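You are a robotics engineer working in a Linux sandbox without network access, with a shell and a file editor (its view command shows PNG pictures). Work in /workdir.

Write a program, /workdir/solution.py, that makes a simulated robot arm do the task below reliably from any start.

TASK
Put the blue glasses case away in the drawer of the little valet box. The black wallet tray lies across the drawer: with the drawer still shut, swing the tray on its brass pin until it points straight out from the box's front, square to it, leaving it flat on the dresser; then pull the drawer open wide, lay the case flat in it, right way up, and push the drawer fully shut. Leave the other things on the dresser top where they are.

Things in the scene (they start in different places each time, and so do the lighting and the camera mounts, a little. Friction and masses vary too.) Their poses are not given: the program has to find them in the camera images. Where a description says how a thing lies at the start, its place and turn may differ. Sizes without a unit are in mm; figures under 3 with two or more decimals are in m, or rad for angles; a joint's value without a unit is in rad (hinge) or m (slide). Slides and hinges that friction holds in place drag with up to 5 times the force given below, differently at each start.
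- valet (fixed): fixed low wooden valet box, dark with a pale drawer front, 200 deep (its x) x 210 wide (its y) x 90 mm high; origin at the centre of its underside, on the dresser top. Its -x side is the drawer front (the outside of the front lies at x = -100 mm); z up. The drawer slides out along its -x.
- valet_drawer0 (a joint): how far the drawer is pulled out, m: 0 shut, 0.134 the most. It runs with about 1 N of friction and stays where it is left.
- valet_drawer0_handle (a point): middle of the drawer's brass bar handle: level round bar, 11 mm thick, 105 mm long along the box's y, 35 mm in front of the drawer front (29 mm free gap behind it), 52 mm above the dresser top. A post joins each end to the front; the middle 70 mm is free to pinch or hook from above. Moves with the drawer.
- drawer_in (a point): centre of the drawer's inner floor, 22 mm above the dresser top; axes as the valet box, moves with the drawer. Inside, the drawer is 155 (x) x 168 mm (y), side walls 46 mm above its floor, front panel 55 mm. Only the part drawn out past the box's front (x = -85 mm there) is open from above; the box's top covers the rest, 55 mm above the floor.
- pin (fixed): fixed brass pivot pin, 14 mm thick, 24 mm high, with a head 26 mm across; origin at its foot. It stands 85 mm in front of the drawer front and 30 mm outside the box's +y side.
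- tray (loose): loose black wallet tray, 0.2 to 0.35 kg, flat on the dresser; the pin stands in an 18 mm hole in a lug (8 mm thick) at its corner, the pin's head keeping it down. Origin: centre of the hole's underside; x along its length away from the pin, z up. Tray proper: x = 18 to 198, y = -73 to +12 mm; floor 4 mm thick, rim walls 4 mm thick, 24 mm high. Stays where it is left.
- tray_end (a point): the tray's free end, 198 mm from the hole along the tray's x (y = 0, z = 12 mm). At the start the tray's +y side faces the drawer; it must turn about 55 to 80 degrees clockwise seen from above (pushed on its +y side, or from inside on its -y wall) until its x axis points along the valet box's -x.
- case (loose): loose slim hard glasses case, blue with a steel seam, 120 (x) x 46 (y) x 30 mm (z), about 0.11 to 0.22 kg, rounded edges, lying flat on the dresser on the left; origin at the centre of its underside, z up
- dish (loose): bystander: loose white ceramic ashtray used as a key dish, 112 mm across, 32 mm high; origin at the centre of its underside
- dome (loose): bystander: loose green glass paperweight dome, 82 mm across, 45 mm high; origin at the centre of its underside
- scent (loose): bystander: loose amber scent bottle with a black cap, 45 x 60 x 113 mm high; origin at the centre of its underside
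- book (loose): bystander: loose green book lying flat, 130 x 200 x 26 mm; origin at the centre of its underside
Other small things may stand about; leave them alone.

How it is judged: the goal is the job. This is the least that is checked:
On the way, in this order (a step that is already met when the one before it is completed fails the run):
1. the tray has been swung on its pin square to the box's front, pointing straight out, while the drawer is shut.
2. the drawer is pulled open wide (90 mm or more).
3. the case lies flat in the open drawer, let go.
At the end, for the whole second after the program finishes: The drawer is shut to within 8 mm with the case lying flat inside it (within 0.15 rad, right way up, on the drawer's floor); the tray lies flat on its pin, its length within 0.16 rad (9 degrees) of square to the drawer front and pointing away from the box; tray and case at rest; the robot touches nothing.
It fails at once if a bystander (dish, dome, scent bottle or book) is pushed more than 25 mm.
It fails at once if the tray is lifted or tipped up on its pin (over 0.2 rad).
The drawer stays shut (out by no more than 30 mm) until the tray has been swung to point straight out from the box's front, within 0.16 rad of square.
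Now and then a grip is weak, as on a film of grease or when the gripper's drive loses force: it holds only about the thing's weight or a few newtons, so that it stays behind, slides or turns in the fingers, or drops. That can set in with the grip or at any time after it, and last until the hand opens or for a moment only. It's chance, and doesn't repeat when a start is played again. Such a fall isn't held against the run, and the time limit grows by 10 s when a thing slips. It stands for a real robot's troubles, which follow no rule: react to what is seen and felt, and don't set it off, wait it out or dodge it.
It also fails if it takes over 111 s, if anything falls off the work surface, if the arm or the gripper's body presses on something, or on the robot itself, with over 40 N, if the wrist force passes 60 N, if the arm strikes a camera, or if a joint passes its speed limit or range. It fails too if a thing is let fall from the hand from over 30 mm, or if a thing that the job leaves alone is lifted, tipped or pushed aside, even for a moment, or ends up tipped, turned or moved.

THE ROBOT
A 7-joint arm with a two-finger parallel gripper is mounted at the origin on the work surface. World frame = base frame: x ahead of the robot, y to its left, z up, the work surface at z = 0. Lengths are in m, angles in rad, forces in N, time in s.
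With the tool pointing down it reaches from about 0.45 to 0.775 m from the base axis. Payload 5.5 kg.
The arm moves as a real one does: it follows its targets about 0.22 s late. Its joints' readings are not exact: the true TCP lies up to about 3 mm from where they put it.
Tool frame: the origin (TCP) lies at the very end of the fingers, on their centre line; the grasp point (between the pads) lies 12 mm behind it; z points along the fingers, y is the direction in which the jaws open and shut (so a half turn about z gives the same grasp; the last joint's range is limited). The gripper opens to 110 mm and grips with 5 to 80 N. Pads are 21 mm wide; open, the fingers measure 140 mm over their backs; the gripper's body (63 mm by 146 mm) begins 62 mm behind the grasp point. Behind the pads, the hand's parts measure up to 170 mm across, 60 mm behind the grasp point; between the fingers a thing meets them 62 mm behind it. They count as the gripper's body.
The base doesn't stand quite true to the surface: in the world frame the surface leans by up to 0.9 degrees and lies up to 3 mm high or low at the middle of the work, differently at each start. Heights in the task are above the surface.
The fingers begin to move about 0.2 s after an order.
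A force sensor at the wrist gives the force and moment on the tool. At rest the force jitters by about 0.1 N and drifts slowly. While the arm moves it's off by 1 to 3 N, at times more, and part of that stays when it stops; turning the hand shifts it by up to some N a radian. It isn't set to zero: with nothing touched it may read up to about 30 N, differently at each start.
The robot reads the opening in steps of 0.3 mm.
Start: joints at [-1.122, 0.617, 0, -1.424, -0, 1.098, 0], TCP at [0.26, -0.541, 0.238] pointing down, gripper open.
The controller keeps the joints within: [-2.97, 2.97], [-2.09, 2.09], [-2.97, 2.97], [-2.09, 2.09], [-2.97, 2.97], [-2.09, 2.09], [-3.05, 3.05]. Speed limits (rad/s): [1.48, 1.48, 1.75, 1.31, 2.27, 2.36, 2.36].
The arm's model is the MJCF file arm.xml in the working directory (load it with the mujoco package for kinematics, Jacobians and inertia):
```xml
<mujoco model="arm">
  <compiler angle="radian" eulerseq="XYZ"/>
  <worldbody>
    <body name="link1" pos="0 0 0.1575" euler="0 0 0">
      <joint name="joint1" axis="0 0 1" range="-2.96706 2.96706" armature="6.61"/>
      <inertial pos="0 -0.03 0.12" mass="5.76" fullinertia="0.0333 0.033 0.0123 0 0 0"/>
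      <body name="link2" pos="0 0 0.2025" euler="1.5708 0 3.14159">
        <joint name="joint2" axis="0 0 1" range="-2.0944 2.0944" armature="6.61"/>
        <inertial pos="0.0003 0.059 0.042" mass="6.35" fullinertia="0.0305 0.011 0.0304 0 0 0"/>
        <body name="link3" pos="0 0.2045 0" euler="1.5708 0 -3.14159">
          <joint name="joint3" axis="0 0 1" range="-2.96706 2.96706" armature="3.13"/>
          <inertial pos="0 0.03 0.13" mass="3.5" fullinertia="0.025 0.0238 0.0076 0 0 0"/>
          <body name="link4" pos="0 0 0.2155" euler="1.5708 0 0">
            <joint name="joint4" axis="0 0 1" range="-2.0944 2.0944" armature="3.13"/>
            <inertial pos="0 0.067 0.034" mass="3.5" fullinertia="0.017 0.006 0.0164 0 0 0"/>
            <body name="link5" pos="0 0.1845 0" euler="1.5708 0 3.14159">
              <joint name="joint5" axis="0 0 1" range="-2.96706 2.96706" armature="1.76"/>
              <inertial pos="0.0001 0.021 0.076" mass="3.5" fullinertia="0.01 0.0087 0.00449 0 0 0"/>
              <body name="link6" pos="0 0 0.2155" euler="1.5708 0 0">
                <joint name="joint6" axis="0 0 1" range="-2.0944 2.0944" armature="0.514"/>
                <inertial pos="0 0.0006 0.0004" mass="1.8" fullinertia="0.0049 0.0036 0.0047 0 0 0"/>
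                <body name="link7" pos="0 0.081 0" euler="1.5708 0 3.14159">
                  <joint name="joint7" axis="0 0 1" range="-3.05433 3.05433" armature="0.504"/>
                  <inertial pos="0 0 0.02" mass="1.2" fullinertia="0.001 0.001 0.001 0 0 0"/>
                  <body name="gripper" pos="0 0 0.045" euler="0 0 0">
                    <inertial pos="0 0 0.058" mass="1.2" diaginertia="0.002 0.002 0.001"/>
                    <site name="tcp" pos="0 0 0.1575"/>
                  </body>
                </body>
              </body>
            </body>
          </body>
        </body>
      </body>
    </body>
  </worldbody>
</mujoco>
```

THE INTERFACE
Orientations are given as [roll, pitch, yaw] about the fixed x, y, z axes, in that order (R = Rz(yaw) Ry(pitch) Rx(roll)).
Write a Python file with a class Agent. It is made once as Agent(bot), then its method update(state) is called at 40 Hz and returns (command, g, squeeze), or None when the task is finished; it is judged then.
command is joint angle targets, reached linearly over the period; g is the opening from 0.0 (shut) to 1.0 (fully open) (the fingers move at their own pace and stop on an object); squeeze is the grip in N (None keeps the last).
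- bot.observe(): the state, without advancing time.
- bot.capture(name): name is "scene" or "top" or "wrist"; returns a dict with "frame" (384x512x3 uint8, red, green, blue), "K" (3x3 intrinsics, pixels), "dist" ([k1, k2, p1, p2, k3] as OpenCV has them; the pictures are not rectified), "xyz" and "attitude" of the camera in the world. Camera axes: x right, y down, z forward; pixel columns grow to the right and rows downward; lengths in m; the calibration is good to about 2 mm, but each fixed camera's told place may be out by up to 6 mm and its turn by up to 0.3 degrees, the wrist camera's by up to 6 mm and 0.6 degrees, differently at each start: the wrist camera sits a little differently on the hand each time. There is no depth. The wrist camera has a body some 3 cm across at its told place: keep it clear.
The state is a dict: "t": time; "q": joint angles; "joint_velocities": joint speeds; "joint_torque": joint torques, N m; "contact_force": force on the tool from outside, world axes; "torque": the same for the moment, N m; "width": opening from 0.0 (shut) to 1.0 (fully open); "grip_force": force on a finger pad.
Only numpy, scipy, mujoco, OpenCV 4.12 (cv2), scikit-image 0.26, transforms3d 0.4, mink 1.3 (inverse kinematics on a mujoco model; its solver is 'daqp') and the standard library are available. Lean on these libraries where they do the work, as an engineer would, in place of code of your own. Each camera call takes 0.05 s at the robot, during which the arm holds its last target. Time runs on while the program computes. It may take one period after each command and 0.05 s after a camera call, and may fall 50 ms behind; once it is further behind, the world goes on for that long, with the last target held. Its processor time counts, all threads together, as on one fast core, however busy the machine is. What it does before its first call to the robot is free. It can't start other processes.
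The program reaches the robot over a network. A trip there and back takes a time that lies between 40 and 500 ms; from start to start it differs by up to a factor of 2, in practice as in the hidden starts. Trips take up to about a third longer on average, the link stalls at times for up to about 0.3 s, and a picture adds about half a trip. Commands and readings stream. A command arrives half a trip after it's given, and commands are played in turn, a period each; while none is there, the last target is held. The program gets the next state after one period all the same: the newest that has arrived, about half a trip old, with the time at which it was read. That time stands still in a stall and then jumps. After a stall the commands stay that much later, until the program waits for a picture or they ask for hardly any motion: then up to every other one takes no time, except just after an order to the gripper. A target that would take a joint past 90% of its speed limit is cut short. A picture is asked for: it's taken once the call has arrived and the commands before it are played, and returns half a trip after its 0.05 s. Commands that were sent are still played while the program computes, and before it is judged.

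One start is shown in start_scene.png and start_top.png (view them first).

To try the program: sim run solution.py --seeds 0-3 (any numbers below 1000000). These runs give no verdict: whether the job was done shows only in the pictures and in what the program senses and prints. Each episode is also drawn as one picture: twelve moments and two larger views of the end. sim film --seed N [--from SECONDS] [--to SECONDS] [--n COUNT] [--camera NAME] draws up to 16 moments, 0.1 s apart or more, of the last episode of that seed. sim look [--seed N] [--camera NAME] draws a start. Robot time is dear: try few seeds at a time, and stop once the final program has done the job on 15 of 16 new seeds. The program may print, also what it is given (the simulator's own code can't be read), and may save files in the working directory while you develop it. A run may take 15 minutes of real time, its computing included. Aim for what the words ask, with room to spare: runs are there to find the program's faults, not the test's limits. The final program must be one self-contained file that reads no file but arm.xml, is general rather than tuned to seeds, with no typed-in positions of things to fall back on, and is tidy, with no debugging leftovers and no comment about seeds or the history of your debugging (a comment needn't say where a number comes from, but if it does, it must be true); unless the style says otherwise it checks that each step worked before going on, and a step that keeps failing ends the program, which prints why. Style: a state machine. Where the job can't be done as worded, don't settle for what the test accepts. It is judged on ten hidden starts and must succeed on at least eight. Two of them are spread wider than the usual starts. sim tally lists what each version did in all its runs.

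View /workdir/start_scene.png

View /workdir/start_top.png

```bash
cd /workdir; ls -la; sim --help; sim run --help; sim look --help; sim film --help; nproc; python --version
```

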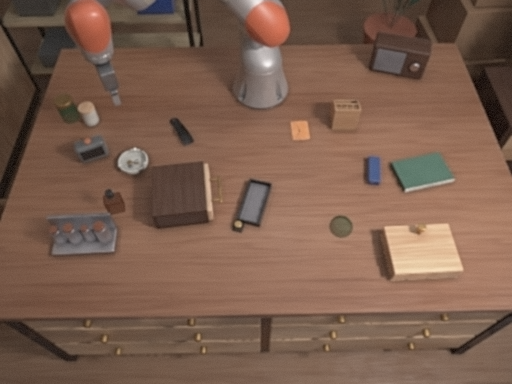

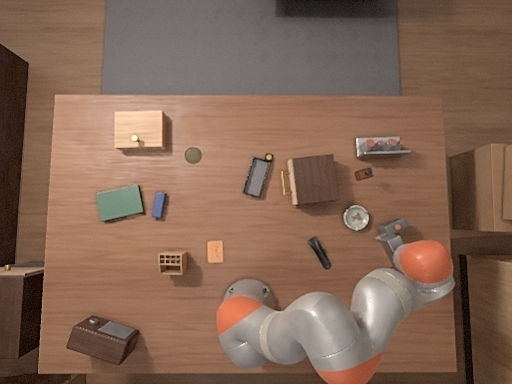

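```text
total 528
drwxr-xr-x  3 agent agent   4096 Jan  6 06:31 .
drwxr-xr-x 23 root  root    4096 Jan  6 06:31 ..
-rw-r--r--  1 agent agent   2241 Jan  1  1970 arm.xml
drwxr-xr-x  2 agent agent   4096 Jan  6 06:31 pics
-rw-r--r--  1 agent agent 256324 Jan  1  1970 start_scene.png
-rw-r--r--  1 agent agent 263955 Jan  1  1970 start_top.png
usage: sim [-h] {run,look,film,tally} ...

positional arguments:
  {run,look,film,tally}

options:
  -h, --help            show this help message and exit
usage: sim run [-h] [--seeds SEEDS] [--film] program

positional arguments:
  program

options:
  -h, --help     show this help message and exit
  --seeds SEEDS
  --film
usage: sim look [-h] [--seed SEED] [--camera CAMERA]

options:
  -h, --help       show this help message and exit
  --seed SEED
  --camera CAMERA
usage: sim film [-h] [--seed SEED] [--from START] [--to STOP] [--n N]
                [--camera CAMERA]

options:
  -h, --help       show this help message and exit
  --seed SEED
  --from START
  --to STOP
  --n N
  --camera CAMERA
4
Python 3.13.15
```

```bash
cd /workdir; for s in 0 1 2 3 4 5; do sim look --seed $s; done; sim look --seed 0 --camera wrist; ls -la pics; sim tally
```

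```text
picture: /workdir/pics/look_1.png
picture: /workdir/pics/look_2.png
picture: /workdir/pics/look_3.png
picture: /workdir/pics/look_4.png
picture: /workdir/pics/look_5.png
picture: /workdir/pics/look_6.png
picture: /workdir/pics/look_7.png
total 1792
drwxr-xr-x 2 agent agent   4096 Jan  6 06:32 .
drwxr-xr-x 3 agent agent   4096 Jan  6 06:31 ..
-rw-r--r-- 1 agent agent 260851 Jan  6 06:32 look_1.png
-rw-r--r-- 1 agent agent 257349 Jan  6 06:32 look_2.png
-rw-r--r-- 1 agent agent 263123 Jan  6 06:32 look_3.png
-rw-r--r-- 1 agent agent 259612 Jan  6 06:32 look_4.png
-rw-r--r-- 1 agent agent 261039 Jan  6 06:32 look_5.png
-rw-r--r-- 1 agent agent 260388 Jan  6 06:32 look_6.png
-rw-r--r-- 1 agent agent 250747 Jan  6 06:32 look_7.png
no runs yet
```

```bash
cd /workdir; for s in 0 1 2 3 4 5; do sim look --seed $s --camera top; done; python -c "
import cv2,numpy as np
I=[cv2.imread(f'pics/look_{i}.png') for i in range(1,14)]
print([i.shape for i in I])
cv2.imwrite('a.png',np.vstack([np.hstack(I[0:3]),np.hstack(I[3:6])]))
cv2.imwrite('b.png',np.vstack([np.hstack(I[7:10]),np.hstack(I[10:13])]))
"
```

View /workdir/a.png

View /workdir/b.png

View /workdir/pics/look_7.png

```text
picture: /workdir/pics/look_8.png
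picture: /workdir/pics/look_9.png
picture: /workdir/pics/look_10.png
picture: /workdir/pics/look_11.png
picture: /workdir/pics/look_12.png
picture: /workdir/pics/look_13.png
[(384, 512, 3), (384, 512, 3), (384, 512, 3), (384, 512, 3), (384, 512, 3), (384, 512, 3), (384, 512, 3), (384, 512, 3), (384, 512, 3), (384, 512, 3), (384, 512, 3), (384, 512, 3), (384, 512, 3)]
```

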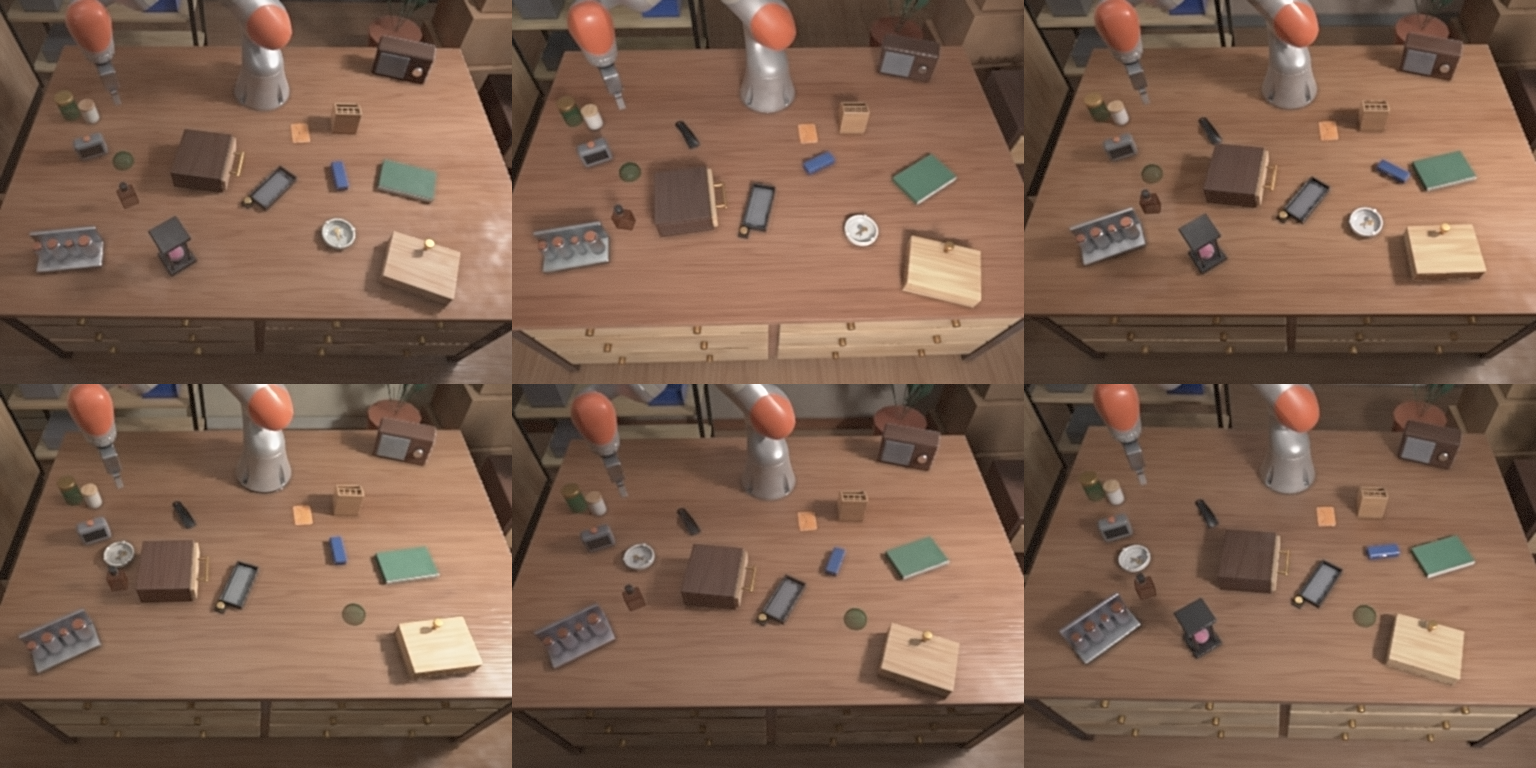

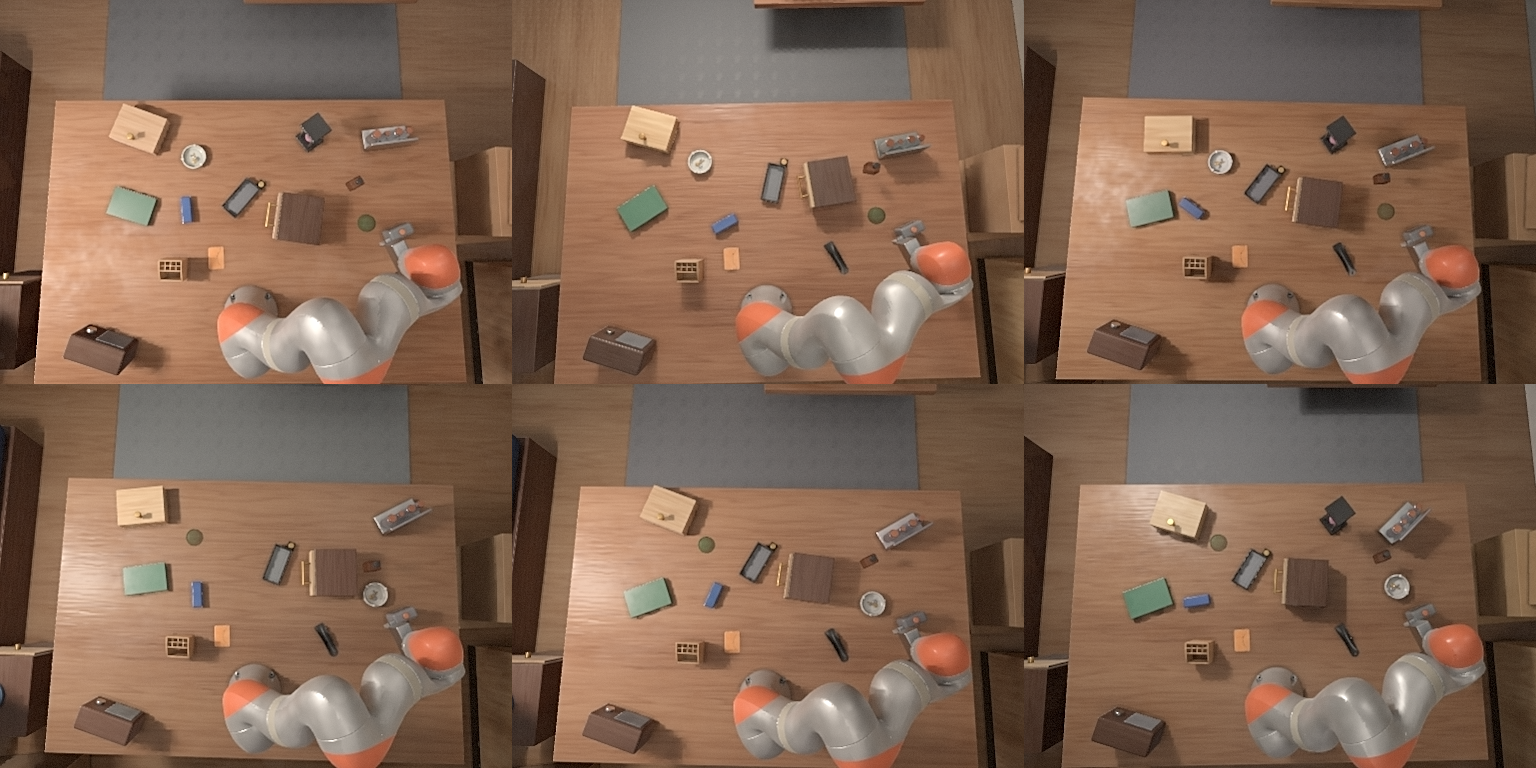

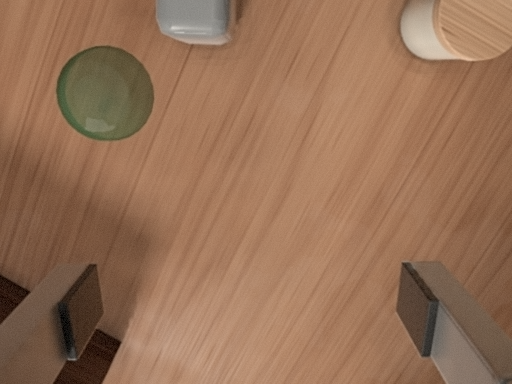

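```bash
cd /workdir; mkdir -p dev data; cat > dev/grab.py <<'E'
import pickle,time,os,numpy as np
class Agent:
    def __init__(s,bot):
        s.bot=bot
    def update(s,st):
        d={n:s.bot.capture(n) for n in ('top','scene','wrist')}
        d['st']=st
        print(st)
        for n in ('top','scene','wrist'): print(n,{k:v for k,v in d[n].items() if k!='frame'})
        print(os.getcwd(), s.bot.observe()['t'])
        pickle.dump(d,open('/workdir/data/g_%d.pkl'%(time.time()*10),'wb'))
        return None
E
sim run dev/grab.py --seeds 0-1; ls data pics
```

```text
seed 0: ran (2.44 s)
  peaks (forces smoothed over 0.04 s; joint_speed as a share of its limit): {'wrist_N': 0.03, 'joint_speed': 0.0}
  printed:
    {'t': 0.0, 'q': array([-1.12200131e+00,  6.17299537e-01,  2.39040538e-06, -1.42439916e+00,
           -8.18527455e-08,  1.09829549e+00,  2.26371416e-06]), 'joint_velocities': array([-0.00171125, -0.00076082, -0.00171967, -0.00027788,  0.00084684,
            0.00275749,  0.00027226]), 'joint_torque': array([-2.02813822e-01, -6.00582948e+01, -5.61722613e-01,  2.48754351e+01,
           -6.40642531e-01, -3.45521327e-02,  1.45873742e-02]), 'contact_force': array([ 2.51146051,  4.52087869, -7.55294211]), 'torque': array([ 0.16505852, -0.15775645, -0.04085354]), 'grip_force': 0.0, 'width': 0.9988235294117647}
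    top {'K': array([[310.21212092,   0.        , 258.06283033],
           [  0.        , 310.21212092, 191.02037941],
           [  0.        ,   0.        ,   1.        ]]), 'dist': array([-0.00265857,  0.        ,  0.        ,  0.        ,  0.        ]), 'xyz': array([ 0.38122456, -0.04445684,  1.45053759]), 'attitude': array([-3.02254306,  0.00705617, -1.57813363])}
    scene {'K': array([[438.62245184,   0.        , 255.35750854],
           [  0.        , 438.62245184, 185.56074939],
           [  0.        ,   0.        ,   1.        ]]), 'dist': array([-0.01278422,  0.        ,  0.        ,  0.        ,  0.        ]), 'xyz': array([ 1.42187323, -0.0303185 ,  1.37082253]), 'attitude': array([-2.54497991, -0.01396716,  1.57738431])}
    wrist {'K': array([[419.86767046,   0.        , 257.74356746],
           [  0.        , 419.86767046, 190.42542901],
           [  0.        ,   0.        ,   1.        ]]), 'dist': array([-0.07349617,  0.        ,  0.        ,  0.        ,  0.        ]), 'xyz': array([ 0.28923522, -0.61176996,  0.37406144]), 'attitude': array([ 2.84126771e+00, -3.18852934e-04, -2.69260429e+00])}
    /workdir 1.0167
seed 1: ran (2.43 s)
  peaks (forces smoothed over 0.04 s; joint_speed as a share of its limit): {'wrist_N': 0.03, 'joint_speed': 0.0}
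  printed:
    {'t': 0.0, 'q': array([-1.12199979e+00,  6.17300890e-01,  2.73790169e-07, -1.42440060e+00,
            3.00678287e-07,  1.09829937e+00, -6.23639690e-07]), 'joint_velocities': array([-0.00148175, -0.00030636,  0.00188789,  0.0016296 ,  0.00137881,
            0.00190313,  0.00068874]), 'joint_torque': array([ 7.01115382e-01, -6.01414717e+01, -1.16669764e-01,  2.48451991e+01,
           -5.80316096e-01, -1.83628719e-02,  1.43565971e-02]), 'contact_force': array([ 0.58865255, -4.52816521, -1.95351767]), 'torque': array([-0.05303151, -0.01364142,  0.00341319]), 'grip_force': 0.0, 'width': 0.9988235294117647}
    top {'K': array([[310.21212092,   0.        , 258.06283033],
           [  0.        , 310.21212092, 191.02037941],
           [  0.        ,   0.        ,   1.        ]]), 'dist': array([-0.00265857,  0.        ,  0.        ,  0.        ,  0.        ]), 'xyz': array([ 0.38160732, -0.02056473,  1.47094515]), 'attitude': array([-3.02729555e+00,  2.98625564e-03, -1.59088299e+00])}
    scene {'K': array([[438.62245184,   0.        , 255.35750854],
           [  0.        , 438.62245184, 185.56074939],
           [  0.        ,   0.        ,   1.        ]]), 'dist': array([-0.01278422,  0.        ,  0.        ,  0.        ,  0.        ]), 'xyz': array([ 1.44074927, -0.0391988 ,  1.31879323]), 'attitude': array([-2.52248967, -0.00549958,  1.54557189])}
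    wrist {'K': array([[419.86767046,   0.        , 257.74356746],
           [  0.        , 419.86767046, 190.42542901],
           [  0.        ,   0.        ,   1.        ]]), 'dist': array([-0.07349617,  0.        ,  0.        ,  0.        ,  0.        ]), 'xyz': array([ 0.28924119, -0.6117679 ,  0.3740634 ]), 'attitude': array([ 2.84126761e+00, -3.19006323e-04, -2.69260433e+00])}
    /workdir 1.0167
2 run
data:
g_17992171902.pkl
g_17992171905.pkl

pics:
look_1.png
look_10.png
look_11.png
look_12.png
look_13.png
look_2.png
look_3.png
look_4.png
look_5.png
look_6.png
look_7.png
look_8.png
look_9.png
```

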